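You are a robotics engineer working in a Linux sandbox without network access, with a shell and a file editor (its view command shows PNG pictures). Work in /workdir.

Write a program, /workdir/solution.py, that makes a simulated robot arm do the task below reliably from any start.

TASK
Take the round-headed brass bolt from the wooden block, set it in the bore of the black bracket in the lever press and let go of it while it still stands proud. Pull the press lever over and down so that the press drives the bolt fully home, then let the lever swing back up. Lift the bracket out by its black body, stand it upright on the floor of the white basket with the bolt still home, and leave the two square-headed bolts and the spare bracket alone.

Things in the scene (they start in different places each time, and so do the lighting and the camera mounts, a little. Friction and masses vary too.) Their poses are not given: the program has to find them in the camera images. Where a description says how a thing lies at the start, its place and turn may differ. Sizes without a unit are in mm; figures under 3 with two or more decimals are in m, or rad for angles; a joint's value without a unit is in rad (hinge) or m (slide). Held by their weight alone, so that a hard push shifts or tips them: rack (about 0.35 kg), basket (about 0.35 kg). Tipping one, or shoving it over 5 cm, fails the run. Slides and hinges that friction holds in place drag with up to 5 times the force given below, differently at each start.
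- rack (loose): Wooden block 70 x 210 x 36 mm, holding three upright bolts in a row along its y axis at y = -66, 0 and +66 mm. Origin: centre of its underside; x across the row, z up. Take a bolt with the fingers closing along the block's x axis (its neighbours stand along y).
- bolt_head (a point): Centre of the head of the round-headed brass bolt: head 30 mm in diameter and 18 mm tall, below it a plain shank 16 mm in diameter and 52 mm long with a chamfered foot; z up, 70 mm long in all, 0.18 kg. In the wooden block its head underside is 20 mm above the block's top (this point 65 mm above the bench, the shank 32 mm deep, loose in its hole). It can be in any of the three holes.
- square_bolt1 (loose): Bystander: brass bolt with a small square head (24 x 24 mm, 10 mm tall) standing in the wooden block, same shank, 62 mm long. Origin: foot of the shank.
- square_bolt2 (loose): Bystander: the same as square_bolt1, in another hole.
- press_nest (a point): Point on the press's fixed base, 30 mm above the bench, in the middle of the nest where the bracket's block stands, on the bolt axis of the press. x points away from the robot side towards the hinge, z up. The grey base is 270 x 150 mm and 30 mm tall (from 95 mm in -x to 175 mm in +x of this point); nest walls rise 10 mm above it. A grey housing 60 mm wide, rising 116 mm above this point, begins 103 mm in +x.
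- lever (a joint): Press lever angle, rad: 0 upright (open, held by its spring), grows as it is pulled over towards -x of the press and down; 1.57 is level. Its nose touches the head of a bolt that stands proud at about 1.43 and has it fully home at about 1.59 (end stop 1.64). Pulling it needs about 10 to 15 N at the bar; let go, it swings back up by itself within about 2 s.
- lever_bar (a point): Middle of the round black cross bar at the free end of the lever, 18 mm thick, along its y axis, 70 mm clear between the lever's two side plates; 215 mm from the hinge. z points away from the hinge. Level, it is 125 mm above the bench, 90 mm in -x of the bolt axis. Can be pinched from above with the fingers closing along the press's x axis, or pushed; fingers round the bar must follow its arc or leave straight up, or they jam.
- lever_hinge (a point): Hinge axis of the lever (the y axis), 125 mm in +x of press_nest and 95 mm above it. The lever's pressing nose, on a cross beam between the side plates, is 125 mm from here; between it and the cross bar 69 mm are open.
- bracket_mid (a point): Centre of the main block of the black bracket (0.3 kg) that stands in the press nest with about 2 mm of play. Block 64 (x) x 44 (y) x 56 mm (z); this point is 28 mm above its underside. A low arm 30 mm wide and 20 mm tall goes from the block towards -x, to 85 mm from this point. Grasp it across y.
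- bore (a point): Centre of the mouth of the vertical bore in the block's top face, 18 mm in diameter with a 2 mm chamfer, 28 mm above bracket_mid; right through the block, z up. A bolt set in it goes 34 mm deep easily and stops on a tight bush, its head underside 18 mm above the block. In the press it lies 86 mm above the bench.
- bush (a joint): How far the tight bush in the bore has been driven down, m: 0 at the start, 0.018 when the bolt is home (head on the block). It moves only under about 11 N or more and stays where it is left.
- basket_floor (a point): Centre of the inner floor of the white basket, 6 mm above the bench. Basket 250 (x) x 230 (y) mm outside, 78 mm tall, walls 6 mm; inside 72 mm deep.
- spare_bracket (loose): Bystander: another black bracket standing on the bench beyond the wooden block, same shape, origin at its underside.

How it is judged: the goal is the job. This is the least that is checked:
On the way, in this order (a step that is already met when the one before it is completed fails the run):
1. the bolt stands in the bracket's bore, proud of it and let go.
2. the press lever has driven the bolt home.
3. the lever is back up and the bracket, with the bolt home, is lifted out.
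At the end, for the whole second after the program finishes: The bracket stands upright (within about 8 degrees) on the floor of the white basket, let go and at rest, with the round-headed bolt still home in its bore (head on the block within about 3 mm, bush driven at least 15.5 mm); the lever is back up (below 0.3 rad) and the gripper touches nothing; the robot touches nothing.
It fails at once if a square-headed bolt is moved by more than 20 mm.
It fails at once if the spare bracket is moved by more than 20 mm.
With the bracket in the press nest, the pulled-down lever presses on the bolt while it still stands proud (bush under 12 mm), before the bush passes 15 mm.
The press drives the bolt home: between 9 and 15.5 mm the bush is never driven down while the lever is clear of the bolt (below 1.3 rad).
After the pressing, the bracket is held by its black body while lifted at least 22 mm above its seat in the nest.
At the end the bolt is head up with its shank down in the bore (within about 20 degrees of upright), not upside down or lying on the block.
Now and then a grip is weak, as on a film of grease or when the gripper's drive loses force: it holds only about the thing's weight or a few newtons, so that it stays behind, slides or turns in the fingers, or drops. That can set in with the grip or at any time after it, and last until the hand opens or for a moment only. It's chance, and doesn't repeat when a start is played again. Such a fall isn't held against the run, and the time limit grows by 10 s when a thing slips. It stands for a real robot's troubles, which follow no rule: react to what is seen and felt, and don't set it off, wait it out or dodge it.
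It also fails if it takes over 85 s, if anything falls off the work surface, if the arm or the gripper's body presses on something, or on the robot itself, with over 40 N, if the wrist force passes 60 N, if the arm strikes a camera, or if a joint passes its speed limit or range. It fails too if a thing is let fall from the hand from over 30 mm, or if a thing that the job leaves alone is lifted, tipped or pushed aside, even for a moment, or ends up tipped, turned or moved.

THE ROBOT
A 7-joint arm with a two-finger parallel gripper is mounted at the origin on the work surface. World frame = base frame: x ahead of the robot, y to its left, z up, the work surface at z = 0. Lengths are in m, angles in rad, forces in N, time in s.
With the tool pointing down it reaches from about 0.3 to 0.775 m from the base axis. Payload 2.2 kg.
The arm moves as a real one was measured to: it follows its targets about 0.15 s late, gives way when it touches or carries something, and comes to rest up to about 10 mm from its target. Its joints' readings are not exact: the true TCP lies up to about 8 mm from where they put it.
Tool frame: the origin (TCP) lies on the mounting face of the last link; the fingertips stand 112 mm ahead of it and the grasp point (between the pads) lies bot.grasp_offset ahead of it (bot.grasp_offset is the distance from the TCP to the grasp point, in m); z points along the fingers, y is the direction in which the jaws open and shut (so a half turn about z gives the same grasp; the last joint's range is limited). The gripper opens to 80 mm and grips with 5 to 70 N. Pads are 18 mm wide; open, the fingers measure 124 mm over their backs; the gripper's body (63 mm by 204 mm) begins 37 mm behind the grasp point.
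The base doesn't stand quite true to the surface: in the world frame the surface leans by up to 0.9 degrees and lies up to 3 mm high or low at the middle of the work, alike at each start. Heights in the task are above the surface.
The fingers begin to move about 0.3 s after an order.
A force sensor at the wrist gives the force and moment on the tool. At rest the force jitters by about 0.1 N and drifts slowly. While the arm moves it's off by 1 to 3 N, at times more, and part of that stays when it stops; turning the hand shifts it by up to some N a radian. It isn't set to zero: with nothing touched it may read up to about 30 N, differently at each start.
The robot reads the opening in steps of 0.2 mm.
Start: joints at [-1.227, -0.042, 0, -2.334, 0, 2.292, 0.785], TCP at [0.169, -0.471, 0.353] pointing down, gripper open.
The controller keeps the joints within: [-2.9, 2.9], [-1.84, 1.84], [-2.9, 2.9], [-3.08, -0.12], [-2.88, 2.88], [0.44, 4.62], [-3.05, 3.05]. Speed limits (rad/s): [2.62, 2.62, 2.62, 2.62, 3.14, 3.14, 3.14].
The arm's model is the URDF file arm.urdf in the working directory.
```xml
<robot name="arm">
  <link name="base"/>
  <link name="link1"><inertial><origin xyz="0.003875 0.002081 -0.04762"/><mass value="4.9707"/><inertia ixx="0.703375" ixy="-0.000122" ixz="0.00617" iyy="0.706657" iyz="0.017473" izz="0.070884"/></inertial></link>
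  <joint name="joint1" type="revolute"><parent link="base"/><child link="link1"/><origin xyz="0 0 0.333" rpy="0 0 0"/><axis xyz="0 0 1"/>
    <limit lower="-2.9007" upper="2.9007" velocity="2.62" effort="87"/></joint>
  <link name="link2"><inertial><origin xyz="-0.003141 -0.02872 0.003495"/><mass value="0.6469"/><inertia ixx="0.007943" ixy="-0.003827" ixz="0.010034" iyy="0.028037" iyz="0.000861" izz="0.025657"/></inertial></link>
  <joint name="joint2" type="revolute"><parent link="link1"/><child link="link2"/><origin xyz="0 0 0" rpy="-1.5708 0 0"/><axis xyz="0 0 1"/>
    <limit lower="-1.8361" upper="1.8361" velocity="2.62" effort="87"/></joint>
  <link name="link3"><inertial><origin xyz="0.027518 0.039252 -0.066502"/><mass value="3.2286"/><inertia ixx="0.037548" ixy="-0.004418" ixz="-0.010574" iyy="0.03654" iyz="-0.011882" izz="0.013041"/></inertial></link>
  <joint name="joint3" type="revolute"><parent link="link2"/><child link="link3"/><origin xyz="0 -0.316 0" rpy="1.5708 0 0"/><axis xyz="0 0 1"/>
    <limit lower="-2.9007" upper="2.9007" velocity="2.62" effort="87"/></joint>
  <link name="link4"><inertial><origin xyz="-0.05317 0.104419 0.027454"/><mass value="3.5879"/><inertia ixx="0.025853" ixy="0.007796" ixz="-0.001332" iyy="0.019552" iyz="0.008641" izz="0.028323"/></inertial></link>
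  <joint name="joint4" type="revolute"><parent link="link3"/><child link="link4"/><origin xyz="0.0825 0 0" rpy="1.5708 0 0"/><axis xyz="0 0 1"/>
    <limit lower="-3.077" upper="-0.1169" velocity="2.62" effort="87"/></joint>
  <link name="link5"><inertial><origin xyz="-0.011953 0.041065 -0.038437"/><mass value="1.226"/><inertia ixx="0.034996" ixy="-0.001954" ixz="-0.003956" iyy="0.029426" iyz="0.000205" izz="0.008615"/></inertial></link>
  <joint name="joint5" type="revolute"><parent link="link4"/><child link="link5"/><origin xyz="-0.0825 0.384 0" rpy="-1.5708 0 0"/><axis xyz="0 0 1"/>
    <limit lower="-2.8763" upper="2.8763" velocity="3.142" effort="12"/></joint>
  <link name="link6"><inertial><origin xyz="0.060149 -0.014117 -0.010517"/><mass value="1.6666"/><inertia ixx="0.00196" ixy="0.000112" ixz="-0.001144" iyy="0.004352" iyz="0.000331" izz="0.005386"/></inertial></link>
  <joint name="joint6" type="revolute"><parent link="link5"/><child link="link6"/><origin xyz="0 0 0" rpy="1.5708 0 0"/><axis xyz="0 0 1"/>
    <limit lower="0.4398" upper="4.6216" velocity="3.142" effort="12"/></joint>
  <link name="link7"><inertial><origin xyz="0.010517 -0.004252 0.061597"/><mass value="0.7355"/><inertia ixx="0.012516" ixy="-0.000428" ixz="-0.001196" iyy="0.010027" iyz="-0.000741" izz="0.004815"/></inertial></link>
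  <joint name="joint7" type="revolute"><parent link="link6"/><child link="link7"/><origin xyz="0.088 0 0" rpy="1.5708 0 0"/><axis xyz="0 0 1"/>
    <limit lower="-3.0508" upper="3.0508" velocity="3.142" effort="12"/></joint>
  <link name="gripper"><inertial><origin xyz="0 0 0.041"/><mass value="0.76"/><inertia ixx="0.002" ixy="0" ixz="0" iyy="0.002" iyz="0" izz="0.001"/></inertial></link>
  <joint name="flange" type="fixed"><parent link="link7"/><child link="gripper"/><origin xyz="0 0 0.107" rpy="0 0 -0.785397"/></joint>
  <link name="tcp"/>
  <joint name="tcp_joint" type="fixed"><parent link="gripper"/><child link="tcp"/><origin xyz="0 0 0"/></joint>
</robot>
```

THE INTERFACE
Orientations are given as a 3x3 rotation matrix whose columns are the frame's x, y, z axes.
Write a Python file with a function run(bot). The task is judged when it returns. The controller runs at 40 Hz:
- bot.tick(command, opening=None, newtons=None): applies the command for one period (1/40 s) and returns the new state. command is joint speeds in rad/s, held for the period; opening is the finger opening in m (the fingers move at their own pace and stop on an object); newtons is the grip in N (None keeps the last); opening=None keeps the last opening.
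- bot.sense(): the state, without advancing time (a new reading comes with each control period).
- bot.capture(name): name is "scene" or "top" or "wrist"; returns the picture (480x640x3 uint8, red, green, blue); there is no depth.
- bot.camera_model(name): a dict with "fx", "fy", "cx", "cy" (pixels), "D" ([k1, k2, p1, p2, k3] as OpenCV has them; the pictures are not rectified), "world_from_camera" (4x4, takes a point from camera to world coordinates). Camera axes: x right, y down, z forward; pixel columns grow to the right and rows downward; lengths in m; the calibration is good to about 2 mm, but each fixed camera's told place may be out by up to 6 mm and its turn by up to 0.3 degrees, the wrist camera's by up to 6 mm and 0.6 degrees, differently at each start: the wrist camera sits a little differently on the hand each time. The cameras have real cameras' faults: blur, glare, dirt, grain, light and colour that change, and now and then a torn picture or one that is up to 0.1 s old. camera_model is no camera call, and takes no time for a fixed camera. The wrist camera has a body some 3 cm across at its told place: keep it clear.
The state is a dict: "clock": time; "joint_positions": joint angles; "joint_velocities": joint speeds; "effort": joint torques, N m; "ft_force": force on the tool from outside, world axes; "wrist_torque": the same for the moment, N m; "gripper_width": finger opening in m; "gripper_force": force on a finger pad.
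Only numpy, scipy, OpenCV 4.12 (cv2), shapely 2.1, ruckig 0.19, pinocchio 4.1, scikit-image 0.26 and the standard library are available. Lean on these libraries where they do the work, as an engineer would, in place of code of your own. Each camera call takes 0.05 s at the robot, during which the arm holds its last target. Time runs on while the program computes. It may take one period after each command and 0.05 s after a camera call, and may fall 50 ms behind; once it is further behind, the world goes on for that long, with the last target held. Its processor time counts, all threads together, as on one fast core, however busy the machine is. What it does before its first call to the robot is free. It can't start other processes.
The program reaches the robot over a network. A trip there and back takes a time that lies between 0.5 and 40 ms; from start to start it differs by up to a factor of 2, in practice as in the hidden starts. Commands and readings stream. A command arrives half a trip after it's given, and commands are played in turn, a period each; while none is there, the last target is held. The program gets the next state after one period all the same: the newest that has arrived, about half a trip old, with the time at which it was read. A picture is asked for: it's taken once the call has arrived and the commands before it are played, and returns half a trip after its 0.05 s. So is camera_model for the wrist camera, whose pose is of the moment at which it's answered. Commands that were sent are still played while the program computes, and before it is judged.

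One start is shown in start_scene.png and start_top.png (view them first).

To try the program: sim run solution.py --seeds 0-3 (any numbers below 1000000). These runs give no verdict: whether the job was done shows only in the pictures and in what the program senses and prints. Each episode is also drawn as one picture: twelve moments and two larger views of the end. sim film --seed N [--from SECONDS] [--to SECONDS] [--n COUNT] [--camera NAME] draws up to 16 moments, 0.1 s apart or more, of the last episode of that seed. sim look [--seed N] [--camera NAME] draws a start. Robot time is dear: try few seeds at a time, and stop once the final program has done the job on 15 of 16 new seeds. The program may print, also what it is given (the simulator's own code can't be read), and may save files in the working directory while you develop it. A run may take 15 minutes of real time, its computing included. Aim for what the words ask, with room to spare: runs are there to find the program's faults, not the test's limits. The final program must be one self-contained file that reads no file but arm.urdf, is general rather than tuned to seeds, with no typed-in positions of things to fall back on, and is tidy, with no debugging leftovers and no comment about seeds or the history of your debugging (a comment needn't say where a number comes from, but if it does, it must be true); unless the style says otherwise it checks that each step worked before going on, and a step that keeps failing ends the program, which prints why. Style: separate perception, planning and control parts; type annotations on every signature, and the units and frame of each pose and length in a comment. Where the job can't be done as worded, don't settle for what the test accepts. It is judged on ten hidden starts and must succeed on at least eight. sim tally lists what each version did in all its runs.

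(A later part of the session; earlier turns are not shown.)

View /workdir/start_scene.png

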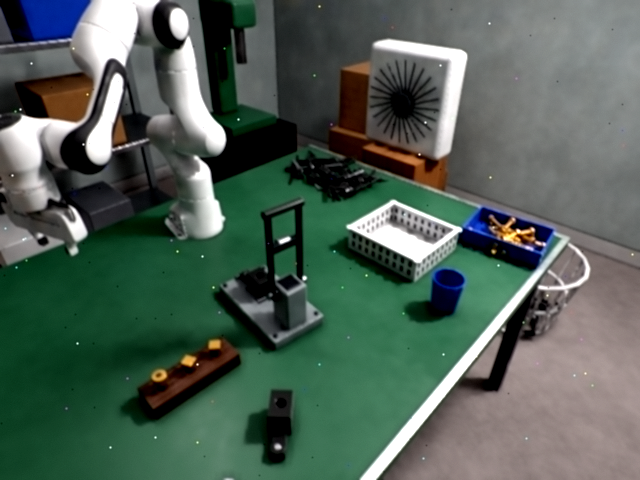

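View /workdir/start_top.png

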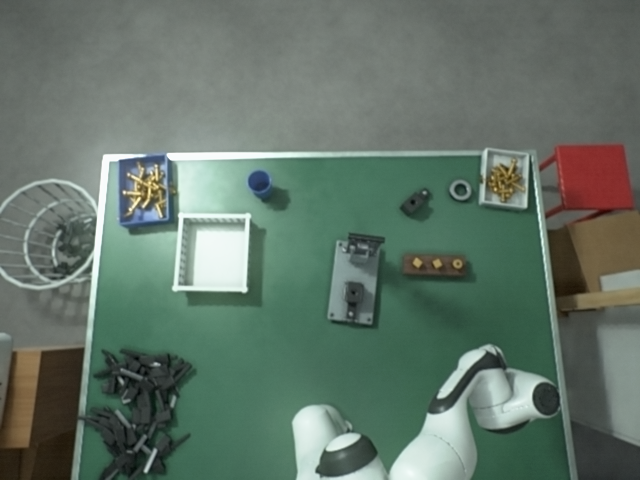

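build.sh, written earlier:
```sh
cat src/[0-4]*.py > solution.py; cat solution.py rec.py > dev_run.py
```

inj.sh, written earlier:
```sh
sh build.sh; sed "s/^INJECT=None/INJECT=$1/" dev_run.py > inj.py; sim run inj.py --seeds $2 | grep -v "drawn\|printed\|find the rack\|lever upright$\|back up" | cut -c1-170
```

```bash
cd /workdir && sh build.sh && wc -l solution.py src/* && cat src/0_head.py src/1a_engine.py
```

```bash
cd /workdir && head -c 29000 src/1b_things.py
```

```bash
cd /workdir && tail -c +29001 src/1b_things.py; cat src/2_plan.py
```

```bash
cd /workdir && cat src/3_control.py
```

```bash
cd /workdir && head -c 29500 src/4_job.py
```

```bash
cd /workdir && tail -c +29501 src/4_job.py; cat build.sh inj.sh rec.py; sim tally
```

```text
  1558 solution.py
    85 src/0_head.py
   142 src/1a_engine.py
   377 src/1b_things.py
   267 src/2_plan.py
   190 src/3_control.py
   497 src/4_job.py
  3116 total
"""Set a bolt in a bracket, drive it home with a lever press and put the bracket in a basket.

Units are m, rad, N and s. A pose is a 4x4 matrix that takes points from the thing's own frame to
the frame named with it. "World" is the robot's base frame as the joint readings give it. "Hand" is
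the tool frame moved to the grasp point: z along the fingers, y along the jaws, x towards the
wrist camera.

Parts: geometry, perception (pictures to poses), planning (poses to hand paths), control (hand
paths to joint commands), and the job, which calls on them step by step and checks each step.
"""
from __future__ import annotations

import itertools
from collections import deque
from dataclasses import dataclass, replace
from typing import Any, Callable, Iterable, Sequence

import cv2
import numpy as np
import pinocchio as pin
import ruckig
import shapely
from scipy.optimize import differential_evolution

Array = np.ndarray


class Failure(Exception):
    """A step could not be done; the message says why."""


# ======================================================================================
# Geometry
# ======================================================================================

UP = np.array([0.0, 0.0, 1.0])


def pose_at(x: float = 0.0, y: float = 0.0, z: float = 0.0,
            yaw: float = 0.0, pitch: float = 0.0, roll: float = 0.0) -> Array:
    """Pose with its origin at (x, y, z), m, turned about z, the new y and the new x, rad."""
    pose = np.eye(4)
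    pose[:3, :3] = pin.rpy.rpyToMatrix(float(roll), float(pitch), float(yaw))
    pose[:3, 3] = x, y, z
    return pose


def hand_at(point: Sequence[float], yaw: float, lean: float = 0.0) -> Array:
    """Hand pose pointing down at `point` (m), its camera side facing `yaw` (rad).

    A positive `lean` (rad) tips the hand's body towards its camera side.
    """
    return pose_at(*point, yaw, lean, np.pi)


def apply(pose: Array, points: Any) -> Array:
    """Points (..., 3), m, taken from the pose's own frame to its parent frame."""
    return np.asarray(points) @ pose[:3, :3].T + pose[:3, 3]


def shifted(pose: Array, offset: Array) -> Array:
    """The pose moved by `offset` (m, parent frame)."""
    result = pose.copy()
    result[:3, 3] += offset
    return result


def yaw_of(pose: Array) -> float:
    """Heading of the pose's x axis in its parent frame, rad."""
    return float(np.arctan2(pose[1, 0], pose[0, 0]))


def wrapped(angle: float) -> float:
    """The same angle within -pi..pi, rad."""
    return (angle + np.pi) % (2 * np.pi) - np.pi


def blend(start: Array, end: Array, share: float) -> Array:
    """The pose `share` (0..1) of the straight way between two poses in one frame."""
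    pose = np.eye(4)
    pose[:3, :3] = start[:3, :3] @ pin.exp3(share * pin.log3(start[:3, :3].T @ end[:3, :3]))
    pose[:3, 3] = start[:3, 3] + share * (end[:3, 3] - start[:3, 3])
    return pose


# ======================================================================================
# Perception
# ======================================================================================

SAMPLES = 5  # points on each short piece of a modelled edge
# Red, green, blue to brightness and two colour axes; colour counts for more, as shadows lack it.
COLOUR_AXES = np.array([[0.33, 0.33, 0.33], [0.9, -0.9, 0.0], [0.4, 0.4, -0.8]], np.float32)


@dataclass(frozen=True)
class View:
    """One picture and the camera that took it."""

    image: Array  # rows x columns x (red, green, blue), float32, 0..255
    model: dict[str, Any]  # intrinsics, as the robot tells them
    camera: Array  # pose of the camera in the frame in which things are sought

    def project(self, points: Array) -> Array:
        """Pixels (..., 2) of points (..., 3), m."""
        local = (points - self.camera[:3, 3]) @ self.camera[:3, :3]
        flat = local[..., :2] / np.maximum(local[..., 2:], 1e-3)
        k1, k2, _, _, k3 = self.model["D"]
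        square = np.sum(flat**2, axis=-1, keepdims=True)
        flat = flat * (1 + square * (k1 + square * (k2 + square * k3)))
        return flat * [self.model["fx"], self.model["fy"]] + [self.model["cx"], self.model["cy"]]

    def sample(self, pixels: Array) -> Array:
        """Colours (..., 3) at pixels (..., 2)."""
        grid = pixels.reshape(-1, pixels.shape[-2], 2).astype(np.float32)
        colours = cv2.remap(self.image, grid, None, cv2.INTER_CUBIC, borderMode=cv2.BORDER_REPLICATE)
        return colours.reshape(*pixels.shape[:-1], 3)

    def unhidden(self, pieces: Array, solids: Iterable[Array], margin: float = 3.0) -> Array:
        """Which edge pieces are in the picture and `margin` pixels clear of the convex `solids`."""
        pixels = self.project(pieces)
        free = np.all((pixels > 4) & (pixels < np.array(self.image.shape[1::-1]) - 5), axis=-1)
        for solid in solids:
            cover = shapely.MultiPoint(self.project(solid.reshape(-1, 3))).convex_hull.buffer(margin)
            free &= ~shapely.contains_xy(cover, pixels[..., 0], pixels[..., 1])
        return free.all(axis=1)


@dataclass(frozen=True)
class Fit:
    """A pose found by matching edges."""

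    pose: Array
    support: float  # 0..1, how much of the outline lies on clear edges of the picture


def best_of(fits: Iterable[Fit]) -> Fit:
    """The fit with the most support."""
    return max(fits, key=lambda fit: fit.support, default=Fit(np.eye(4), 0.0))


def line(start: Sequence[float], end: Sequence[float], count: int) -> Array:
    """A straight edge as `count` pieces: (count, SAMPLES, 3), m."""
    return np.linspace(start, end, count * SAMPLES).reshape(count, SAMPLES, 3)


def circle(radius: float, z: float, count: int = 16) -> Array:
    """A round edge about the z axis as `count` pieces, m."""
    angle = np.linspace(0, 2 * np.pi, count * SAMPLES, endpoint=False).reshape(count, SAMPLES)
    return np.stack([radius * np.cos(angle), radius * np.sin(angle), np.full_like(angle, z)], axis=-1)


def rectangle(x0: float, x1: float, half_y: float, z: float, piece: float) -> Array:
    """The edges of a level rectangle in pieces about `piece` long, less its corners, m."""
    trim = 0.15 * piece
    along, across = round((x1 - x0) / piece), round(2 * half_y / piece)
    return np.concatenate(
        [line((x0 + trim, y, z), (x1 - trim, y, z), along) for y in (-half_y, half_y)]
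        + [line((x, trim - half_y, z), (x, half_y - trim, z), across) for x in (x0, x1)])


def box(xs: Sequence[float], ys: Sequence[float], zs: Sequence[float]) -> Array:
    """Corners (8, 3) of a box between the given bounds, m."""
    return np.array(list(itertools.product(xs, ys, zs)))


def edge_profiles(view: View, pixels: Array, reach: float, pitch: float) -> tuple[Array, Array, Array]:
    """Offsets (pixels), each piece's normal, and its edge contrast at each offset along that normal."""
    tangents = np.gradient(pixels, axis=1)
    normals = tangents[..., ::-1] * [1, -1] / (np.linalg.norm(tangents, axis=-1, keepdims=True) + 1e-9)
    gap = round(1.0 / pitch)
    offsets = pitch * np.arange(-round(reach / pitch) - gap, round(reach / pitch) + gap + 1)
    colours = view.sample(pixels[:, :, None] + normals[:, :, None] * offsets[:, None]).mean(axis=1)
    change = np.linalg.norm((colours[:, 2 * gap:] - colours[:, :-2 * gap]) @ COLOUR_AXES.T, axis=-1)
    return offsets[gap:-gap], normals[:, SAMPLES // 2], change / (colours.mean(axis=(1, 2))[:, None] + 25)


def nudged(pose: Array, change: Array) -> Array:
    """The pose moved (m) and turned (rad) by the six numbers `change`, in its own frame."""
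    return pose @ pose_at(*change[:3], *change[:2:-1])


def fit_edges(view: View, pieces: Array, guess: Array, spread: Sequence[float]) -> Fit:
    """Find the pose near `guess` at which a thing's edge pieces lie on edges of the picture.

    `spread` says how far the guess may be out: along (m) and about (rad) the thing's x, y, z.
    A wide vote among trial poses is followed by a robust least-squares polish.
    """
    if len(pieces) < 6:
        return Fit(guess, 0.0)
    scale = np.asarray(spread)
    rows = np.arange(len(pieces))
    random = np.random.default_rng(0)

    def measure(state: Array, reach: float | None) -> tuple[Array, Array, Array]:
        pixels = view.project(apply(nudged(guess, state * scale), pieces))
        middles = pieces[:, SAMPLES // 2]
        moves = np.stack([view.project(apply(nudged(guess, (state + 0.01 * axis) * scale), middles))
                          - pixels[:, SAMPLES // 2] for axis in np.eye(6)], axis=-1) / 0.01
        if reach is None:
            profile = edge_profiles(view, pixels, min(60.0, np.abs(moves).sum(axis=-1).max() + 3), 1.0)
        else:
            profile = edge_profiles(view, pixels, reach, 0.25)
        return profile[0], profile[2], np.einsum("pi,pij->pj", profile[1], moves)

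    state = np.zeros(6)
    for width in (1.0, 0.25):
        offsets, contrast, slopes = measure(state, None)
        clear = 0.015 + 3.5 * np.median(contrast)  # a contrast well above the grain's
        votes = np.tanh(contrast / clear).astype(np.float32)
        best = np.zeros((1, 6))
        for size, blur in ((1.0, 1.2), (0.25, 0.8), (0.08, 0.3)):
            trials = best[random.integers(len(best), size=2500)] + width * size * random.uniform(-1, 1, (2500, 6))
            index = np.clip(np.rint(trials @ slopes.T - offsets[0]).astype(int), 0, len(offsets) - 1)
            score = cv2.GaussianBlur(votes, (7, 1), blur)[rows, index].mean(axis=1)
            best = trials[np.argsort(0.01 * np.sum((state + trials) ** 2, axis=1) - score)[:25]]
        state = state + best[0]

    for reach in (2.5, 2.0, 1.5, 1.5):
        offsets, contrast, slopes = measure(state, reach)
        peak = contrast.argmax(axis=1)
        miss = offsets[peak]
        weight = np.tanh(contrast[rows, peak] / clear) * (np.abs(miss) < reach) / (1 + (miss / (0.4 * reach)) ** 2)
        state = state + np.linalg.solve(slopes.T @ (weight[:, None] * slopes) + 0.4 * np.eye(6),
                                        slopes.T @ (weight * miss) - 0.4 * state)
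    return Fit(nudged(guess, state * scale), float(weight.mean()))
```

```text
# ---- The things, each in the frame that the task gives it; m --------------------------

RACK_SIZE, RACK_TOP = (0.070, 0.210), 0.036
RACK_HEADS = [(0.0, y, 0.065) for y in (-0.066, 0.0, 0.066)]  # where the round head's centre can be
HEAD_RADIUS, SHANK_RADIUS = 0.01466, 0.0078  # mean radii: the head shows twelve facets
HEAD_HALF_HEIGHT, SOCKET_RADIUS = 0.009, 0.006
FOOT = np.array([0.0, 0.0, -0.061])  # bolt frame, whose origin is the head's centre
LYING_RISE = 0.13  # rad, slope of a bolt that lies on its head's rim and its foot
BASE_X, BASE_HALF_Y, BASE_TOP = (-0.095, 0.175), 0.075, 0.030  # press frame: origin in the nest
BASE_BEVEL = 0.0009  # by this much its rounded edges make the base look narrower from above
HINGE = np.array([0.125, 0.0, 0.095])  # press frame
LEVER_LENGTH, BAR_RADIUS, BAR_HALF_LENGTH = 0.215, 0.009, 0.050
LEVER_HOME = 1.59  # rad
BLOCK_HALF_X, BLOCK_HALF_Y, BLOCK_TOP = 0.032, 0.022, 0.056  # bracket frame: origin under the bore
BRACKET_MIDDLE_X = -0.0265  # halfway between the ends of block and arm
BORE = np.array([0.0, 0.0, BLOCK_TOP])
BORE_DEPTH, BUSH_TRAVEL = 0.034, 0.018
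HEAD_HOME = BORE + HEAD_HALF_HEIGHT * UP  # the head's centre with the bolt home
BRACKET_GRIP = 0.047  # height of the grasp point on the block: the gripper's body stays above the bolt
BASKET_RIM_SIZE, BASKET_RIM, BASKET_FLOOR = (0.256, 0.236), 0.078, 0.006
BOLT_WEIGHT, BRACKET_WEIGHT = 1.8, 2.9  # N
FINGERTIP = 0.0086  # hand frame, z

SEEN = 0.35  # least support of a fit that is believed


def find_rectangle(view: View, feature: Array, size: Sequence[float], height: float, turn: float,
                   taken: Sequence[tuple[Array, float]]) -> Fit:
    """Seek a level rectangle, `height` (m) up, in which the image `feature` is higher than around it.

    It is within the arm's reach, turned by `turn` (rad) at most, and its centre lies outside the
    `taken` circles (world pose, radius in m). The pose is that of its centre, in the world.
    """
    cell, cells = 0.004, 380
    best = Fit(np.eye(4), 0.0)
    steps = (np.arange(cells) - cells // 2) * cell
    origin = np.array([0.5, 0.0])
    ground = np.stack([*np.meshgrid(origin[0] + steps, origin[1] + steps), np.full((cells, cells), height)], axis=-1)
    plan = cv2.remap(feature, view.project(ground).astype(np.float32), None, cv2.INTER_LINEAR,
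                     borderMode=cv2.BORDER_REPLICATE)
    distance = np.hypot(ground[..., 0], ground[..., 1])
    allowed = (distance > 0.3) & (distance < 0.82) & (ground[..., 0] > 0.15)
    for pose, radius in taken:
        allowed &= np.linalg.norm(ground[..., :2] - pose[:2, 3], axis=-1) > radius
    half_x, half_y = (round(length / 2 / cell) for length in size)
    for yaw in np.arange(-turn, turn, np.radians(3)):
        warp = cv2.getRotationMatrix2D((cells // 2, cells // 2), np.degrees(yaw), 1.0)
        turned = cv2.warpAffine(plan, warp, (cells, cells), borderMode=cv2.BORDER_REPLICATE)
        score = cv2.warpAffine(allowed.astype(np.float32), warp, (cells, cells), flags=cv2.INTER_NEAREST)
        for axis, half, side in ((1, half_x, (1, 2 * half_y + 1)), (0, half_y, (2 * half_x + 1, 1))):
            rise = cv2.blur(np.tanh(cv2.Sobel(turned, -1, axis, 1 - axis, ksize=5, scale=1 / 7)), side)
            score *= np.maximum(np.roll(rise, half, axis), 0.01) * np.maximum(-np.roll(rise, -half, axis), 0.01)
        _, peak, _, (column, row) = cv2.minMaxLoc(score)
        if peak**0.25 > best.support:
            best = Fit(pose_at(*origin, height, yaw) @ pose_at(steps[column], steps[row]), peak**0.25)
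    return best


@dataclass
class Layout:
    """World poses of the fixed things."""

    rack: Array
    press: Array
    basket: Array  # centre of the inner floor

    @property
    def bench(self) -> float:
        """Height of the bench in the world, m."""
        return float(self.rack[2, 3] + self.press[2, 3] - BASE_TOP) / 2


def find_layout(view: View) -> Layout | None:
    """Rough poses (to some 15 mm) from the top camera: three rectangles that aren't bench-green."""
    red, green, blue = cv2.split(np.log(view.image + 12))
    basket = find_rectangle(view, 1.5 * red - green, BASKET_RIM_SIZE, BASKET_RIM, np.pi / 4, [])
    rack = find_rectangle(view, red - green, RACK_SIZE, RACK_TOP, np.pi / 2, [(basket.pose, 0.15)])
    base = find_rectangle(view, red + 0.5 * blue - 1.5 * green, (np.ptp(BASE_X), 2 * BASE_HALF_Y), BASE_TOP,
                          np.pi / 4, [(basket.pose, 0.17), (rack.pose, 0.1)])
    if min(basket.support, rack.support, base.support) < 0.2:
        return None
    return Layout(rack.pose @ pose_at(z=-RACK_TOP), base.pose @ pose_at(-np.mean(BASE_X)),
                  basket.pose @ pose_at(z=BASKET_FLOOR - BASKET_RIM))


def finger_edges(width: float) -> Array:
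    """Edges of both fingertips that the wrist camera sees, hand frame, m."""
    # Ends in mm, as measured in wrist pictures; y counts outwards from the pad's face.
    edges = [((8.75, 1.5, 5.4), (8.75, 12.0, 5.4), 3), ((8.75, 9.2, 4.0), (8.75, 9.3, -8.0), 3),
             ((8.75, 14.1, 4.0), (8.75, 14.3, -7.0), 2), ((7.5, 7.9, -9.4), (-7.5, 7.9, -9.4), 3),
             ((-7.95, 1.5, -9.4), (-7.95, 7.0, -9.4), 2)]
    one = np.concatenate([line(*edge) for edge in edges]) / 1000 + [0, width / 2, 0]
    return np.concatenate([one, one * [1, -1, 1]])


def hand_solids(hand: Array, width: float) -> list[Array]:
    """Convex solids of the gripper's body, then its fingers, given the hand's pose and opening (m)."""
    pad = box((-0.009, 0.009), (0.0, 0.014), (-0.010, 0.006))
    stem = np.concatenate([box((-0.009, 0.009), (0.008, 0.016), (-0.010,)),
                           box((-0.011, 0.011), (0.008, 0.027), (-0.040,))])
    fingers = [(part + [0, width / 2, 0]) * [1, side, 1] for part in (pad, stem) for side in (1, -1)]
    body = box((-0.01, 0.026), (-0.1, 0.1), (-0.049,))
    return [apply(hand, solid) for solid in (body, *fingers)]


def bolt_solids(bolt: Array) -> list[Array]:
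    """Convex solids of the head and the shank of a bolt at the given pose."""
    head = [circle(HEAD_RADIUS, z, 4) for z in (-HEAD_HALF_HEIGHT, HEAD_HALF_HEIGHT)]
    shank = [circle(SHANK_RADIUS, z, 4) for z in (-HEAD_HALF_HEIGHT, FOOT[2])]
    return [apply(bolt, np.concatenate(part)) for part in (head, shank)]


def fit_visible(view: View, pieces: Array, guess: Array, spread: Sequence[float], solids: Sequence[Array]) -> Fit:
    """Like fit_edges, leaving out the pieces that the `solids` hide."""
    return fit_edges(view, pieces[view.unhidden(apply(guess, pieces), solids, 2.0)], guess, spread)


def head_edges() -> Array:
    """Rim and socket of the round head's top face, bolt frame."""
    return np.concatenate([circle(HEAD_RADIUS, HEAD_HALF_HEIGHT, 20), circle(SOCKET_RADIUS, HEAD_HALF_HEIGHT + 0.0003, 8)])


def flank_edges(eye: Array, radius: float, top: float, bottom: float, count: int) -> Array:
    """Outline of a cylinder on the z axis between two heights (m), seen from the point `eye`."""
    bearing, opening = np.arctan2(eye[1], eye[0]), np.arccos(min(1.0, radius / np.hypot(*eye[:2])))
    sides = [radius * np.array([np.cos(angle), np.sin(angle)]) for angle in (bearing - opening, bearing + opening)]
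    return np.concatenate([line((*side, top), (*side, bottom), count) for side in sides])


def bolt_edges(view: View, bolt: Array) -> Array:
    """Edges of the whole bolt, bolt frame, as they show if its pose is about `bolt`."""
    eye = apply(np.linalg.inv(bolt), view.camera[:3, 3])
    top, collar, foot = HEAD_HALF_HEIGHT, -HEAD_HALF_HEIGHT, FOOT[2] + 0.002

    def rim(radius: float, z: float, count: int, whole: bool) -> Array:
        ring = circle(radius, z, count)
        return ring if whole else ring[ring[:, SAMPLES // 2, :2] @ eye[:2] > 0.35 * radius * np.hypot(*eye[:2])]

    head = [head_edges() if eye[2] > top + 0.02 else rim(HEAD_RADIUS, top, 20, False),
            rim(HEAD_RADIUS, collar, 20, eye[2] < collar - 0.02), flank_edges(eye, HEAD_RADIUS, top, collar, 3)]
    shank = np.concatenate([flank_edges(eye, SHANK_RADIUS, collar, foot, 8),
                            rim(SHANK_RADIUS, foot, 10, eye[2] < foot - 0.02)])
    if eye[2] > collar:
        shank = shank[view.unhidden(apply(bolt, shank), bolt_solids(bolt)[:1], 1.0)]
    return np.concatenate([*head, shank])


def bracket_edges() -> Array:
    """Upward edges of the bracket, bracket frame: the block's top, the arm, and the bright pin in the arm."""
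    block = rectangle(-BLOCK_HALF_X, BLOCK_HALF_X, BLOCK_HALF_Y, BLOCK_TOP, 0.008)
    arm = [line((-0.060, y, 0.019), (-0.034, y, 0.019), 3) for y in (-0.015, 0.015)]
    pin_top = circle(0.0059, 0.0205, 12) + [-0.0712, 0.0, 0.0]  # as measured in wrist pictures
    return np.concatenate([block, *arm, pin_top])


def find_mount(view: View, width: float) -> Fit:
    """The wrist camera's true pose on the hand, from the fingertips in a view in the hand frame."""
    fingers = fit_edges(view, finger_edges(width), np.eye(4), (0.009, 0.009, 0.009, 0.002, 0.002, 0.006))
    return Fit(np.linalg.inv(fingers.pose) @ view.camera, fingers.support)


def find_rack(view: View, guess: Array, solids: Sequence[Array]) -> Fit:
    """The rack's pose, from the outline of its top."""
    outline = rectangle(-RACK_SIZE[0] / 2, RACK_SIZE[0] / 2, RACK_SIZE[1] / 2, RACK_TOP, 0.014)
    return fit_visible(view, outline, guess, (0.025, 0.025, 0.015, 0.02, 0.02, 0.09), solids)


def find_head(view: View, guess: Array, spread: Sequence[float], solids: Sequence[Array]) -> Fit:
    """The upright bolt's pose, from its head's top; `spread` is the doubt in x, y, z, m."""
    return fit_visible(view, head_edges(), guess, (*spread, 0.02, 0.02, 0.0), solids)


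def find_bolt(view: View, guess: Array, spread: Sequence[float], solids: Sequence[Array]) -> Fit:
    """The pose of the bolt, whichever way it lies; `spread` is the doubt as in fit_edges."""
    rough = fit_visible(view, bolt_edges(view, guess), guess, spread, solids).pose
    return fit_visible(view, bolt_edges(view, rough), rough, np.minimum(spread, [0.003] * 3 + [0.08] * 3), solids)


def find_held_bolt(view: View, guess: Array, solids: Sequence[Array]) -> Fit:
    """The pose of the bolt in the fingers: about as grasped, unless it has clearly slid or turned."""
    body = solids[:1]
    still = find_bolt(view, guess, (0.004, 0.001, 0.005, 0.015, 0.015, 0.0), body)
    head = fit_visible(view, head_edges(), guess @ pose_at(z=-0.006), (0.007, 0.001, 0.012, 0.01, 0.25, 0.0), body)
    moved = find_bolt(view, head.pose, (0.002, 0.001, 0.002, 0.015, 0.06, 0.0), body)
    return moved if moved.support > still.support + 0.08 else still


@dataclass(frozen=True)
class Patch:
    """A brass-coloured patch of a wrist picture, as sight lines through it and its surroundings."""

    eye: Array  # m, world
    rays: Array  # (n, 3), world
    brass: Array  # (n,), which rays see the patch

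    def middle(self, height: float) -> Array:
        """World point (m) where the sight line through its middle is `height` (m) up."""
        ray = self.rays[self.brass].mean(axis=0)
        return self.eye + ray * (height - self.eye[2]) / min(ray[2], -0.05)

    def overlap(self, heads: Array, axes: Array) -> Array:
        """Shared over joint area of the patch and of bolts with these world head centres (m) and axes, (k, 3)."""
        origins = self.eye - heads
        origin_z, ray_z = np.sum(origins * axes, axis=1, keepdims=True), axes @ self.rays.T + 1e-9
        square = np.sum(self.rays**2, axis=1) - ray_z**2 + 1e-9
        nearest = (origin_z * ray_z - origins @ self.rays.T) / square
        gap = np.sum(origins**2, axis=1, keepdims=True) - origin_z**2 - square * nearest**2
        hit = np.zeros(gap.shape, bool)
        for radius, bottom in ((HEAD_RADIUS, -HEAD_HALF_HEIGHT), (SHANK_RADIUS, FOOT[2])):
            middle, half = origin_z + nearest * ray_z, np.abs(ray_z) * np.sqrt(np.maximum(radius**2 - gap, 0) / square)
            hit |= (gap < radius**2) & (middle + half > bottom) & (middle - half < HEAD_HALF_HEIGHT)
        return (hit & self.brass).sum(axis=1) / (hit | self.brass).sum(axis=1)


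def brass_patches(view: View) -> list[Patch]:
    """The bolt-sized brass patches of a wrist view."""
    red, green, blue = cv2.split(np.log(view.image + 12))
    yellow = np.where(green - blue > red - green, np.minimum(red, green) - blue, 0)  # wood is redder
    for operation, size in ((cv2.MORPH_OPEN, 3), (cv2.MORPH_CLOSE, 7)):
        yellow = cv2.morphologyEx(yellow, operation, cv2.getStructuringElement(cv2.MORPH_ELLIPSE, (size, size)))
    yellow = cv2.morphologyEx(np.maximum(yellow, 0), cv2.MORPH_TOPHAT, np.ones((81, 81), np.uint8))
    _, labels, stats, _ = cv2.connectedComponentsWithStats((yellow > 0.2).astype(np.uint8))
    patches = []
    for label, (left, top, width, height, area) in enumerate(stats):
        if label and 120 < area < 9000:
            border = max(width, height) // 3
            columns, rows = (grid.ravel() for grid in np.meshgrid(*(
                np.linspace(max(0, start - border), min(limit - 1, start + size + border), 36).astype(int)
                for start, size, limit in ((left, width, labels.shape[1]), (top, height, labels.shape[0])))))
            rays = np.c_[(columns - view.model["cx"]) / view.model["fx"], (rows - view.model["cy"]) / view.model["fy"],
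                         np.ones(len(rows))] @ view.camera[:3, :3].T
            inside = (labels[rows, columns] == label) & (yellow[rows, columns] > 0.5 * np.median(yellow[labels == label]))
            patches.append(Patch(view.camera[:3, 3], rays, inside))
    return patches


def nearest_patches(view: View, near: Array, reach: float, others: Sequence[Array]) -> list[Patch]:
    """Up to three brass patches within `reach` (m) of the world point `near`, less those at the points `others`."""
    def distance(patch: Patch, point: Array) -> float:
        return float(np.linalg.norm(patch.middle(point[2]) - point))

    patches = [patch for patch in brass_patches(view)
               if distance(patch, near) < reach and all(distance(patch, other) > 0.02 for other in others)]
    return sorted(patches, key=lambda patch: distance(patch, near))[:3]


def rise_of(bolt: Array) -> float:
    """Slope of a bolt from foot to head, rad: pi/2 upright."""
    return float(np.arcsin(np.clip(bolt[2, 2], -1.0, 1.0)))


def resting_height(rise: Array | float) -> Array:
    """Height (m) of the head's centre above the lowest point of a bolt with the slope `rise` (rad)."""
    return np.maximum(-FOOT[2] * np.sin(rise) + SHANK_RADIUS * np.cos(rise),
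                      HEAD_HALF_HEIGHT * np.abs(np.sin(rise)) + HEAD_RADIUS * np.cos(rise))


def match_silhouette(patch: Patch, level: float, rises: Sequence[float]) -> Fit:
    """The bolt that best covers a patch, resting on a surface at `level` (m), its slope (rad) between the `rises`."""
    def bolts(values: Array) -> tuple[Array, Array]:
        x, y, z, heading, rise = values.reshape(5, -1)
        heads = np.array([patch.middle(height) for height in level + z + resting_height(rise)])
        return (heads + np.c_[x, y, np.zeros(len(z))],
                np.c_[np.cos(rise) * np.cos(heading), np.cos(rise) * np.sin(heading), np.sin(rise)])

    result = differential_evolution(
        lambda values: -patch.overlap(*bolts(values)), [(-0.04, 0.04)] * 2 + [(-0.004, 0.002), (-4.0, 4.0), rises],
        popsize=12, maxiter=35, tol=0.0, rng=0, polish=False, vectorized=True, updating="deferred")
    return Fit(pose_at(*bolts(result.x)[0][0], result.x[3], np.pi / 2 - result.x[4]), -result.fun)


def find_loose_bolt(patches: Sequence[Patch], layout: Layout) -> Fit:
    """The pose of a dropped bolt, from its silhouette among `patches`; lying flat is the likeliest."""
    bench = layout.bench
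    for patch in patches:
        x, y, _ = apply(np.linalg.inv(layout.press), patch.middle(bench + BASE_TOP + SHANK_RADIUS))
        level = bench + (BASE_TOP if BASE_X[0] < x < BASE_X[1] and abs(y) < BASE_HALF_Y else 0.0)
        flat = match_silhouette(patch, level, (LYING_RISE - 0.03, LYING_RISE + 0.03))
        sloping = best_of(match_silhouette(patch, rest, rises)
                          for rest in {bench, level} for rises in ((LYING_RISE, np.pi / 2), (-np.pi / 2, 0.0)))
        fit = sloping if sloping.support > flat.support + 0.1 else flat
        if fit.support > 0.68:
            return fit
    return Fit(np.eye(4), 0.0)


def refine_loose_bolt(view: View, bolt: Array) -> Fit:
    """The pose of a dropped bolt from close by; it rests as in the rough pose `bolt`."""
    rise = rise_of(bolt)
    return best_of(match_silhouette(patch, bolt[2, 3] - resting_height(rise), (rise - 0.04, rise + 0.04))
                   for patch in nearest_patches(view, apply(bolt, FOOT / 3), 0.05, []))


def find_press(view: View, guess: Array, doubt: float, solids: Sequence[Array]) -> Fit:
    """The press's pose, from the outline of its base; the guess may be `doubt` (m) out."""
    outline = rectangle(BASE_X[0], BASE_X[1] - BASE_BEVEL, BASE_HALF_Y - BASE_BEVEL, 0.0, 0.018)
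    housing = apply(guess, box((0.103, 0.165), (-0.032, 0.032), (0.0, 0.116)))
    return fit_visible(view, outline, guess, doubt * np.array([1, 1, 0.6, 0.8, 0.8, 4]), [*solids, housing])


def find_nested_bracket(view: View, press: Array, solids: Sequence[Array]) -> Fit:
    """The pose of the bracket, within its play in the nest."""
    return fit_visible(view, bracket_edges(), press, (0.003, 0.003, 0.002, 0.015, 0.008, 0.03), solids)


def find_bracket(view: View, guess: Array, spread: Sequence[float], solids: Sequence[Array],
                 pivot: float = BLOCK_TOP) -> Fit:
    """The pose of the bracket with the bolt home; `spread` as in fit_edges, about a point `pivot` (m) up its bore."""
    pieces = bracket_edges()
    pieces = pieces[view.unhidden(apply(guess, pieces), bolt_solids(guess @ pose_at(*HEAD_HOME))[:1])]
    pieces = np.concatenate([pieces, head_edges() + HEAD_HOME]) - pivot * UP
    fit = fit_visible(view, pieces, guess @ pose_at(z=pivot), spread, solids)
    fit = fit_visible(view, pieces, fit.pose, np.minimum(spread, [0.002] * 3 + [0.03] * 3), solids)
    return replace(fit, pose=fit.pose @ pose_at(z=-pivot))


def find_held_bracket(view: View, guess: Array, solids: Sequence[Array]) -> Fit:
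    """The pose of the bracket between the fingers: as grasped, unless it has clearly slid or turned."""
    still = find_bracket(view, guess, (0.003, 0.001, 0.003, 0.01, 0.015, 0.01), solids[:1], BRACKET_GRIP)
    moved = best_of(find_bracket(view, guess @ pose_at(z=BRACKET_GRIP, pitch=turn) @ pose_at(z=-BRACKET_GRIP - slide),
                                 (0.004, 0.001, 0.006, 0.01, 0.12, 0.01), solids[:1], BRACKET_GRIP)
                    for slide, turn in itertools.product((0.003, 0.013), (0.0, -0.2)))
    return moved if moved.support > still.support + 0.12 else still


def find_loose_bracket(view: View, patches: Sequence[Patch], bench: float, solids: Sequence[Array]) -> Fit:
    """The pose of a dropped bracket that is still about upright, its bolt's head being one of the `patches`."""
    return best_of(find_bracket(view, pose_at(*(patch.middle(bench + level + HEAD_HOME[2]) - HEAD_HOME), yaw),
                                (0.008, 0.008, 0.012, 0.2, 0.2, 0.27), solids)
                   for level in (0.002, BASE_TOP) for patch in patches[:2] for yaw in np.arange(12) * np.pi / 6)


def find_upright_bar(view: View, press: Array, solids: Sequence[Array]) -> Fit:
    """The pose of the lever's bar if the lever is up, from the bar and the side plates below it."""
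    guess = press @ pose_at(*(HINGE + LEVER_LENGTH * UP))
    along = pose_at(roll=np.pi / 2)
    eye = apply(np.linalg.inv(guess @ along), view.camera[:3, 3])
    bar = apply(along, flank_edges(eye, BAR_RADIUS, 0.045, -0.045, 8))
    # One plate's outer and inner edge, the bar's end and half the cross beam, as measured in wrist pictures.
    side = np.concatenate([line((-0.008, 0.043, -0.025), (-0.008, 0.043, -0.16), 6),
                           line((0.008, 0.035, -0.035), (0.008, 0.035, -0.075), 3),
                           line((-0.007, BAR_HALF_LENGTH, 0.0045), (-0.004, BAR_HALF_LENGTH, 0.008), 1),
                           line((0.006, 0.002, -0.078), (0.006, 0.030, -0.078), 4)])
    return fit_visible(view, np.concatenate([bar, side, side * [1, -1, 1]]), guess,
                       (0.010, 0.012, 0.007, 0.015, 0.015, 0.02), solids)


class Eyes:
    """Takes pictures with the arm at rest and knows where the wrist camera sits on the hand."""

    def __init__(self, bot: Any, hand: Array) -> None:
        self.bot = bot
        self.wrist_model = bot.camera_model("wrist")
        self.told_mount = np.linalg.inv(hand) @ self.wrist_model["world_from_camera"]  # hand frame
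        self.mount = self.told_mount

    def picture(self, name: str) -> Array:
        """A picture with its grain smoothed."""
        return cv2.GaussianBlur(self.bot.capture(name).astype(np.float32), (0, 0), 0.6)

    def fixed(self, name: str) -> View:
        """A fixed camera's view, in the world."""
        model = self.bot.camera_model(name)
        return View(self.picture(name), model, model["world_from_camera"])

    def wrist(self, hand: Array) -> View:
        """The wrist camera's view, in the frame in which the hand's pose is given."""
        return View(self.picture("wrist"), self.wrist_model, hand @ self.mount)

    def calibrate(self, width: float) -> bool:
        """Correct the wrist camera's mount from the fingers, `width` (m) apart. True if they were seen."""
        fit = find_mount(View(self.picture("wrist"), self.wrist_model, self.told_mount), width)
        if fit.support > SEEN:
            self.mount = fit.pose
        return fit.support > SEEN
```

```text
# ======================================================================================
# Planning
# ======================================================================================

Path = Callable[[float], Array]  # share of the way, 0..1, to a world pose of the hand

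WRIST_TURN = 2.9  # rad, the last joint's range with a margin
# Seen from above, m: the gripper with its camera (hand frame), and the press's tall parts (press frame).
HAND_PLAN = [box((-0.034, 0.034), (-0.104, 0.104), (0.0,)), box((-0.05, 0.10), (-0.02, 0.045), (0.0,))]
TOWER_PLAN = box((0.100, 0.170), (-0.058, 0.058), (0.1,))
# Fingertips' angle about the hinge, rad: behind the upright bar, over it, and ready to press.
LEVER_HOOK, LEVER_VIEW, LEVER_PRESS = -0.15, 0.1, 1.33
LEVER_VIEW_LIFT = 0.05  # m, outside the bar's arc
STANDING_LEAN = 1.0  # rad, the most the hand can lean while it stands a bolt on the bench


class Kinematics:
    """The arm's model, with poses those of the hand in the world."""

    def __init__(self, grasp_offset: float) -> None:
        self.model = pin.buildModelFromUrdf("arm.urdf")
        self.tcp = self.model.getFrameId("tcp")
        flange = self.model.frames[self.tcp]
        placement = flange.placement * pin.SE3(pose_at(z=grasp_offset))
        self.hand = self.model.addFrame(
            pin.Frame("hand", flange.parentJoint, self.tcp, placement, pin.FrameType.OP_FRAME))
        self.data = self.model.createData()
        self.lower = self.model.lowerPositionLimit + 0.08  # rad
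        self.upper = self.model.upperPositionLimit - 0.08  # rad

    def pose(self, joints: Array) -> Array:
        """World pose of the hand."""
        pin.framesForwardKinematics(self.model, self.data, joints)
        return self.data.oMf[self.hand].homogeneous.copy()

    def jacobian(self, joints: Array, frame: int) -> Array:
        """Speed (m/s) and spin (rad/s) of a frame in world axes, per joint speed."""
        return pin.computeFrameJacobian(self.model, self.data, joints, frame, pin.LOCAL_WORLD_ALIGNED)

    def wrist_points(self, joints: Array) -> Array:
        """World positions (m) of the elbow, the middle of the forearm and the last two joints."""
        pin.forwardKinematics(self.model, self.data, joints)
        elbow, sixth, seventh = (self.data.oMi[joint].translation for joint in (4, 6, 7))
        return np.array([elbow, (elbow + sixth) / 2, sixth, seventh])

    def solve(self, goal: Array, seed: Array, steps: int = 3) -> Array:
        """Joint angles near `seed` that bring the hand towards the world pose `goal`."""
        joints = seed.copy()
        for _ in range(steps):
            pose = self.pose(joints)
            error = np.r_[goal[:3, 3] - pose[:3, 3], pin.log3(goal[:3, :3] @ pose[:3, :3].T)]
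            jacobian = self.jacobian(joints, self.hand)
            jacobian[:, 2] = 0.0  # joint 3 stays put, which keeps the elbow up
            change = jacobian.T @ np.linalg.solve(jacobian @ jacobian.T + 1e-4 * np.eye(6), error)
            joints = np.clip(joints + change / max(1.0, np.abs(change).max() / 0.3), self.lower, self.upper)
        return joints

    def posture(self, goal: Array) -> Array | None:
        """Elbow-up joint angles for the world pose `goal`, or None if it is out of reach."""
        bearing = np.arctan2(goal[1, 3], goal[0, 3])
        seed = np.array([bearing, 0.2, 0.0, -2.1, 0.0, 2.3, wrapped(np.pi / 4 + bearing - yaw_of(goal))])
        joints = self.solve(goal, seed, steps=25)
        return joints if np.abs(self.pose(joints) - goal)[:3].max() < 0.01 else None


def wrist_angle(point: Array, yaw: float) -> float:
    """The last joint's angle (rad) for a hand that points down at a world point with this yaw."""
    return wrapped(np.pi / 4 + np.arctan2(point[1], point[0]) - yaw)


def reachable_yaw(point: Array, yaw: float) -> float:
    """The nearest yaw that the last joint allows at a world point, unwrapped along that joint's range."""
    return np.pi / 4 + np.arctan2(point[1], point[0]) - np.clip(wrist_angle(point, yaw), -WRIST_TURN, WRIST_TURN)


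def tower_clearance(hand: Array, press: Array) -> float:
    """Gap (m), seen from above, between the hand and the press's lever and housing; world poses."""
    tower = shapely.MultiPoint(apply(press, TOWER_PLAN)[:, :2]).convex_hull
    return min(tower.distance(shapely.MultiPoint(apply(hand, part)[:, :2]).convex_hull) for part in HAND_PLAN)


def rack_yaw(layout: Layout) -> float:
    """Hand yaw (rad) for the rack: jaws along its x, clear of the press, least turn to the press after."""
    def merit(option: tuple[float, float]) -> float:
        yaw = yaw_of(layout.rack) + sum(option)
        heads = apply(layout.rack, RACK_HEADS)
        gap = min(tower_clearance(hand_at(head, yaw), layout.press) for head in heads)
        return min(gap, 0.035) - 0.02 * abs(option[1]) - 0.001 * wrist_angle(heads[1], yaw)

    options = itertools.product((np.pi / 2, -np.pi / 2), (0.0, -0.2, 0.2, -0.4, 0.4))
    return yaw_of(layout.rack) + sum(max(options, key=merit))


def carry_path(start: Array, end: Array, press: Array) -> tuple[Path, float]:
    """A path between two world poses, bowed towards the robot to clear the lever, and its length, m."""
    yaws = [reachable_yaw(pose[:3, 3], yaw_of(pose)) for pose in (start, end)]
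    tilts = [pose_at(*pose[:3, 3], yaw=yaw) for pose, yaw in zip((start, end), yaws)]
    tilts = [np.linalg.inv(level) @ pose for level, pose in zip(tilts, (start, end))]

    def bowed(bow: float) -> Path:
        def path(share: float) -> Array:
            point = start[:3, 3] + share * (end[:3, 3] - start[:3, 3]) - 4 * bow * share * (1 - share) * press[:3, 0]
            return pose_at(*point, yaw=yaws[0] + share * (yaws[1] - yaws[0])) @ blend(*tilts, share)
        return path

    def merit(bow: float) -> float:
        gap = min(tower_clearance(bowed(bow)(share), press) for share in np.linspace(0.1, 0.9, 9))
        return min(gap, 0.035) - 0.01 * bow

    bow = max((0.0, 0.03, 0.06, 0.1), key=merit)
    length = np.hypot(np.linalg.norm(end[:3, 3] - start[:3, 3]), 2 * bow)
    return bowed(bow), max(length, 0.17 * abs(yaws[1] - yaws[0]))


def corner_path(start: Array, corner: Array, end: Array) -> tuple[Path, float]:
    """A smooth path between two world poses that rounds the point `corner`, and its length, m."""
    def path(share: float) -> Array:
        pose = blend(start, end, share)
        pose[:3, 3] = (1 - share) ** 2 * start[:3, 3] + 2 * share * (1 - share) * corner + share**2 * end[:3, 3]
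        return pose

    return path, float(np.linalg.norm(corner - start[:3, 3]) + np.linalg.norm(end[:3, 3] - corner))


def hand_for(held: Array, frame: Array, yaw: float, point: Array, goal: Array) -> Array:
    """World pose of the hand that stands a held thing upright in the world pose `frame`.

    `held` is the thing's pose in the hand frame; its own `point` comes to the world point `goal`.
    The hand faces `yaw` (rad, world) and leans by as much as the thing has turned in the fingers.
    """
    turned = float(np.arctan2(-held[0, 2], -held[2, 2]))
    lean = turned * np.clip(abs(turned) / 0.025 - 1, 0.0, 1.0)  # a degree or so is the picture's noise
    hand = frame @ hand_at((0.0, 0.0, 0.0), reachable_yaw(goal, yaw) - yaw_of(frame), lean)
    return shifted(hand, goal - apply(hand @ held, point))


def over_press(press: Array, point: Sequence[float], lean: float = 0.0) -> Array:
    """World pose of the hand at a point of the press frame (m), jaws along y, camera towards the robot."""
    world = apply(press, point)
    return press @ hand_at(point, reachable_yaw(world, yaw_of(press) + np.pi) - yaw_of(press), lean)


def lever_pose(press: Array, angle: float, lift: float = 0.0) -> Array:
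    """World pose of the hand with its fingertips `angle` (rad) round the hinge, `lift` (m) outside the bar's arc.

    On that arc the shut fingers catch the upright bar with the edge of their tips, leaning to gain
    reach. As the lever comes over they straighten, and the bar rolls under the tips without jamming.
    """
    early = 1 - np.clip((angle - LEVER_HOOK) / (1.1 - LEVER_HOOK), 0.0, 1.0)
    tips = HINGE + (LEVER_LENGTH + lift) * np.array([-np.sin(angle), 0.0, np.cos(angle)])
    return over_press(press, tips, 0.35 * early**2 * (3 - 2 * early)) @ pose_at(z=-FINGERTIP)


def lever_direction(press: Array, angle: float) -> Array:
    """World unit vector along which the bar is pulled at this lever angle (rad)."""
    return press[:3, :3] @ [-np.cos(angle), 0.0, -np.sin(angle)]


class Clearance:
    """Keeps the arm, as spheres, off the known things, as boxes, on the way to and from a dropped thing."""

    MARGIN = 0.02  # m

    def __init__(self, kinematics: Kinematics, layout: Layout) -> None:
        self.kinematics = kinematics
        boxes = [  # a pose in the world and two opposite corners in its frame, m
            (pose_at(z=layout.bench), (-2.0, -2.0, -1.0), (2.0, 2.0, 0.0)),
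            (np.eye(4), (-0.12, -0.1, 0.0), (0.09, 0.1, 0.33)),  # the robot's own foot
            (layout.rack, (-0.035, -0.105, 0.0), (0.035, 0.105, RACK_TOP)),
            (layout.rack, (-0.02, -0.086, 0.0), (0.02, 0.086, 0.07)),
            (layout.press, (BASE_X[0], -BASE_HALF_Y, -BASE_TOP), (BASE_X[1], BASE_HALF_Y, 0.0)),
            (layout.press, (-0.087, -0.017, 0.0), (0.0, 0.017, 0.02)),
            (layout.press, (-0.034, -0.026, 0.0), (0.034, 0.026, BLOCK_TOP)),
            (layout.press, (0.1, -0.055, 0.0), (0.17, 0.055, 0.32)),
            (layout.basket, (-0.13, -0.12, -BASKET_FLOOR), (0.13, 0.12, BASKET_RIM))]
        self.boxes = [(np.linalg.inv(pose), np.array(low), np.array(high)) for pose, low, high in boxes]
        # Hand frame, m: x, y, z, radius of the half-open fingers, the gripper's body, the camera and the last link.
        self.spheres = np.array([(0.0, y, -0.002, 0.01) for y in (-0.03, 0.03)]
                                + [(0.0, y, -0.026, 0.012) for y in (-0.039, 0.039)]
                                + [(0.0, y, -0.068, 0.033) for y in np.linspace(-0.075, 0.075, 5)]
                                + [(0.08, 0.021, -0.084, 0.025), (0.0, 0.0, -0.14, 0.055)])

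    def gaps(self, joints: Array) -> Array:
        """Each sphere's distance (m) to the nearest box."""
        centres = np.r_[apply(self.kinematics.pose(joints), self.spheres[:, :3]), self.kinematics.wrist_points(joints)]
        distances = []
        for into_box, low, high in self.boxes:
            local = apply(into_box, centres)
            distances.append(np.linalg.norm(local - np.clip(local, low, high), axis=1))
        return np.min(distances, axis=0) - np.r_[self.spheres[:, 3], 0.08, 0.09, 0.085, 0.06]

    def cost(self, poses: Iterable[Array]) -> float:
        """How cramped the arm is at these world poses of the hand; infinite if it touches or can't reach."""
        total = 0.0
        for pose in poses:
            joints = self.kinematics.posture(pose)
            if joints is None or self.gaps(joints).min() < -0.003:
                return np.inf
            slack = np.minimum(joints - self.kinematics.lower, self.kinematics.upper - joints)
            total += np.sum(np.maximum(1 - self.gaps(joints) / self.MARGIN, 0) ** 2) + np.sum(np.maximum(1 - slack / 0.3, 0))
        return total

    def route(self, start: Array, goal: Array) -> list[Array]:
        """Joint angles that lead from those of `start` up, over and down to the world pose `goal` untouched."""
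        here = self.kinematics.pose(start)
        for height in (0.13, 0.2, 0.3, 0.45):
            stops = [shifted(pose, max(0.0, height - pose[2, 3]) * UP) for pose in (here, goal)]
            route = [self.kinematics.posture(pose) for pose in (*stops, goal)]
            if all(joints is not None for joints in route) and all(
                    self.gaps(joints).min() > min(0.01, self.gaps(first).min(), self.gaps(last).min()) - 0.001
                    for first, last in itertools.pairwise([start, *route]) for joints in np.linspace(first, last, 12)):
                return route
        raise Failure(f"there is no free way to {goal[:3, 3].round(3)}")


def loose_bolt_grasp(bolt: Array, lean: float, aside: float) -> Array:
    """World pose of the hand on a lying bolt's head, leaning `lean` (rad) beyond it, turned `aside` (rad)."""
    return hand_at(bolt[:3, 3] + 0.002 * UP, np.arctan2(-bolt[1, 2], -bolt[0, 2]) + aside, -lean)


def backed_off(hand: Array, distance: float) -> Array:
    """The hand's pose drawn back along its fingers by `distance`, m."""
    return hand @ pose_at(z=-distance)


def choose_loose_grasp(bolt: Array, clearance: Clearance) -> tuple[float, float]:
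    """Lean and turn (rad) for loose_bolt_grasp: if there is room, leaning enough to stand the bolt up after."""
    def cost(option: tuple[float, float]) -> float:
        grasp = loose_bolt_grasp(bolt, *option)
        turn_left = np.pi / 2 - rise_of(bolt) - option[0]
        return (clearance.cost([grasp, backed_off(grasp, 0.025), backed_off(grasp, 0.05)])
                + 2 * abs(option[1]) + abs(turn_left - option[0]) + 6 * (turn_left > STANDING_LEAN - 0.08))

    best = min(itertools.product((0.0, 0.3, 0.55, 0.7), (0.0, -0.25, 0.25)), key=cost)
    if not np.isfinite(cost(best)):
        raise Failure("the dropped bolt lies where the fingers can't get at it")
    return best


def choose_set_down(held: Array, now: Array, clearance: Clearance, bench: float) -> Array:
    """World pose of the hand that puts the bolt (`held`, hand frame) on a free part of the bench.

    It stands on its foot if the hand can lean that far. If not, it is laid where it is easy to take again.
    """
    turned = float(np.arctan2(-held[0, 2], -held[2, 2]))
    standing = turned < STANDING_LEAN
    lean = turned if standing else turned - (np.pi / 2 - LYING_RISE)
    height = bench + (-FOOT[2] if standing else HEAD_RADIUS)

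    def hand(option: tuple[float, float, float]) -> Array:
        radius, bearing, yaw = option
        pose = hand_at((radius * np.cos(bearing), radius * np.sin(bearing), height), bearing + yaw, lean)
        return shifted(pose, -pose[:3, :3] @ held[:3, 3])

    def cost(option: tuple[float, float, float]) -> float:
        pose = hand(option)
        again = [hand_at(pose[:3, 3] + (0.015 - height + bench) * UP, yaw_of(pose) + turn, -0.7 * (not standing))
                 for turn in ((np.pi / 2, 0.0) if standing else (0.0,))]
        return (clearance.cost([pose, backed_off(pose, 0.05), *again])
                + np.linalg.norm((pose - now)[:3, 3]) + 0.1 * abs(wrapped(yaw_of(pose) - yaw_of(now))))

    best = min(itertools.product((0.33, 0.39, 0.45), np.linspace(-1.1, -0.2, 4), np.array([-1.6, -1.0, 1.0, 1.6])), key=cost)
    if not np.isfinite(cost(best)):
        raise Failure("there is no free place on the bench for the dropped bolt")
    return hand(best)
```

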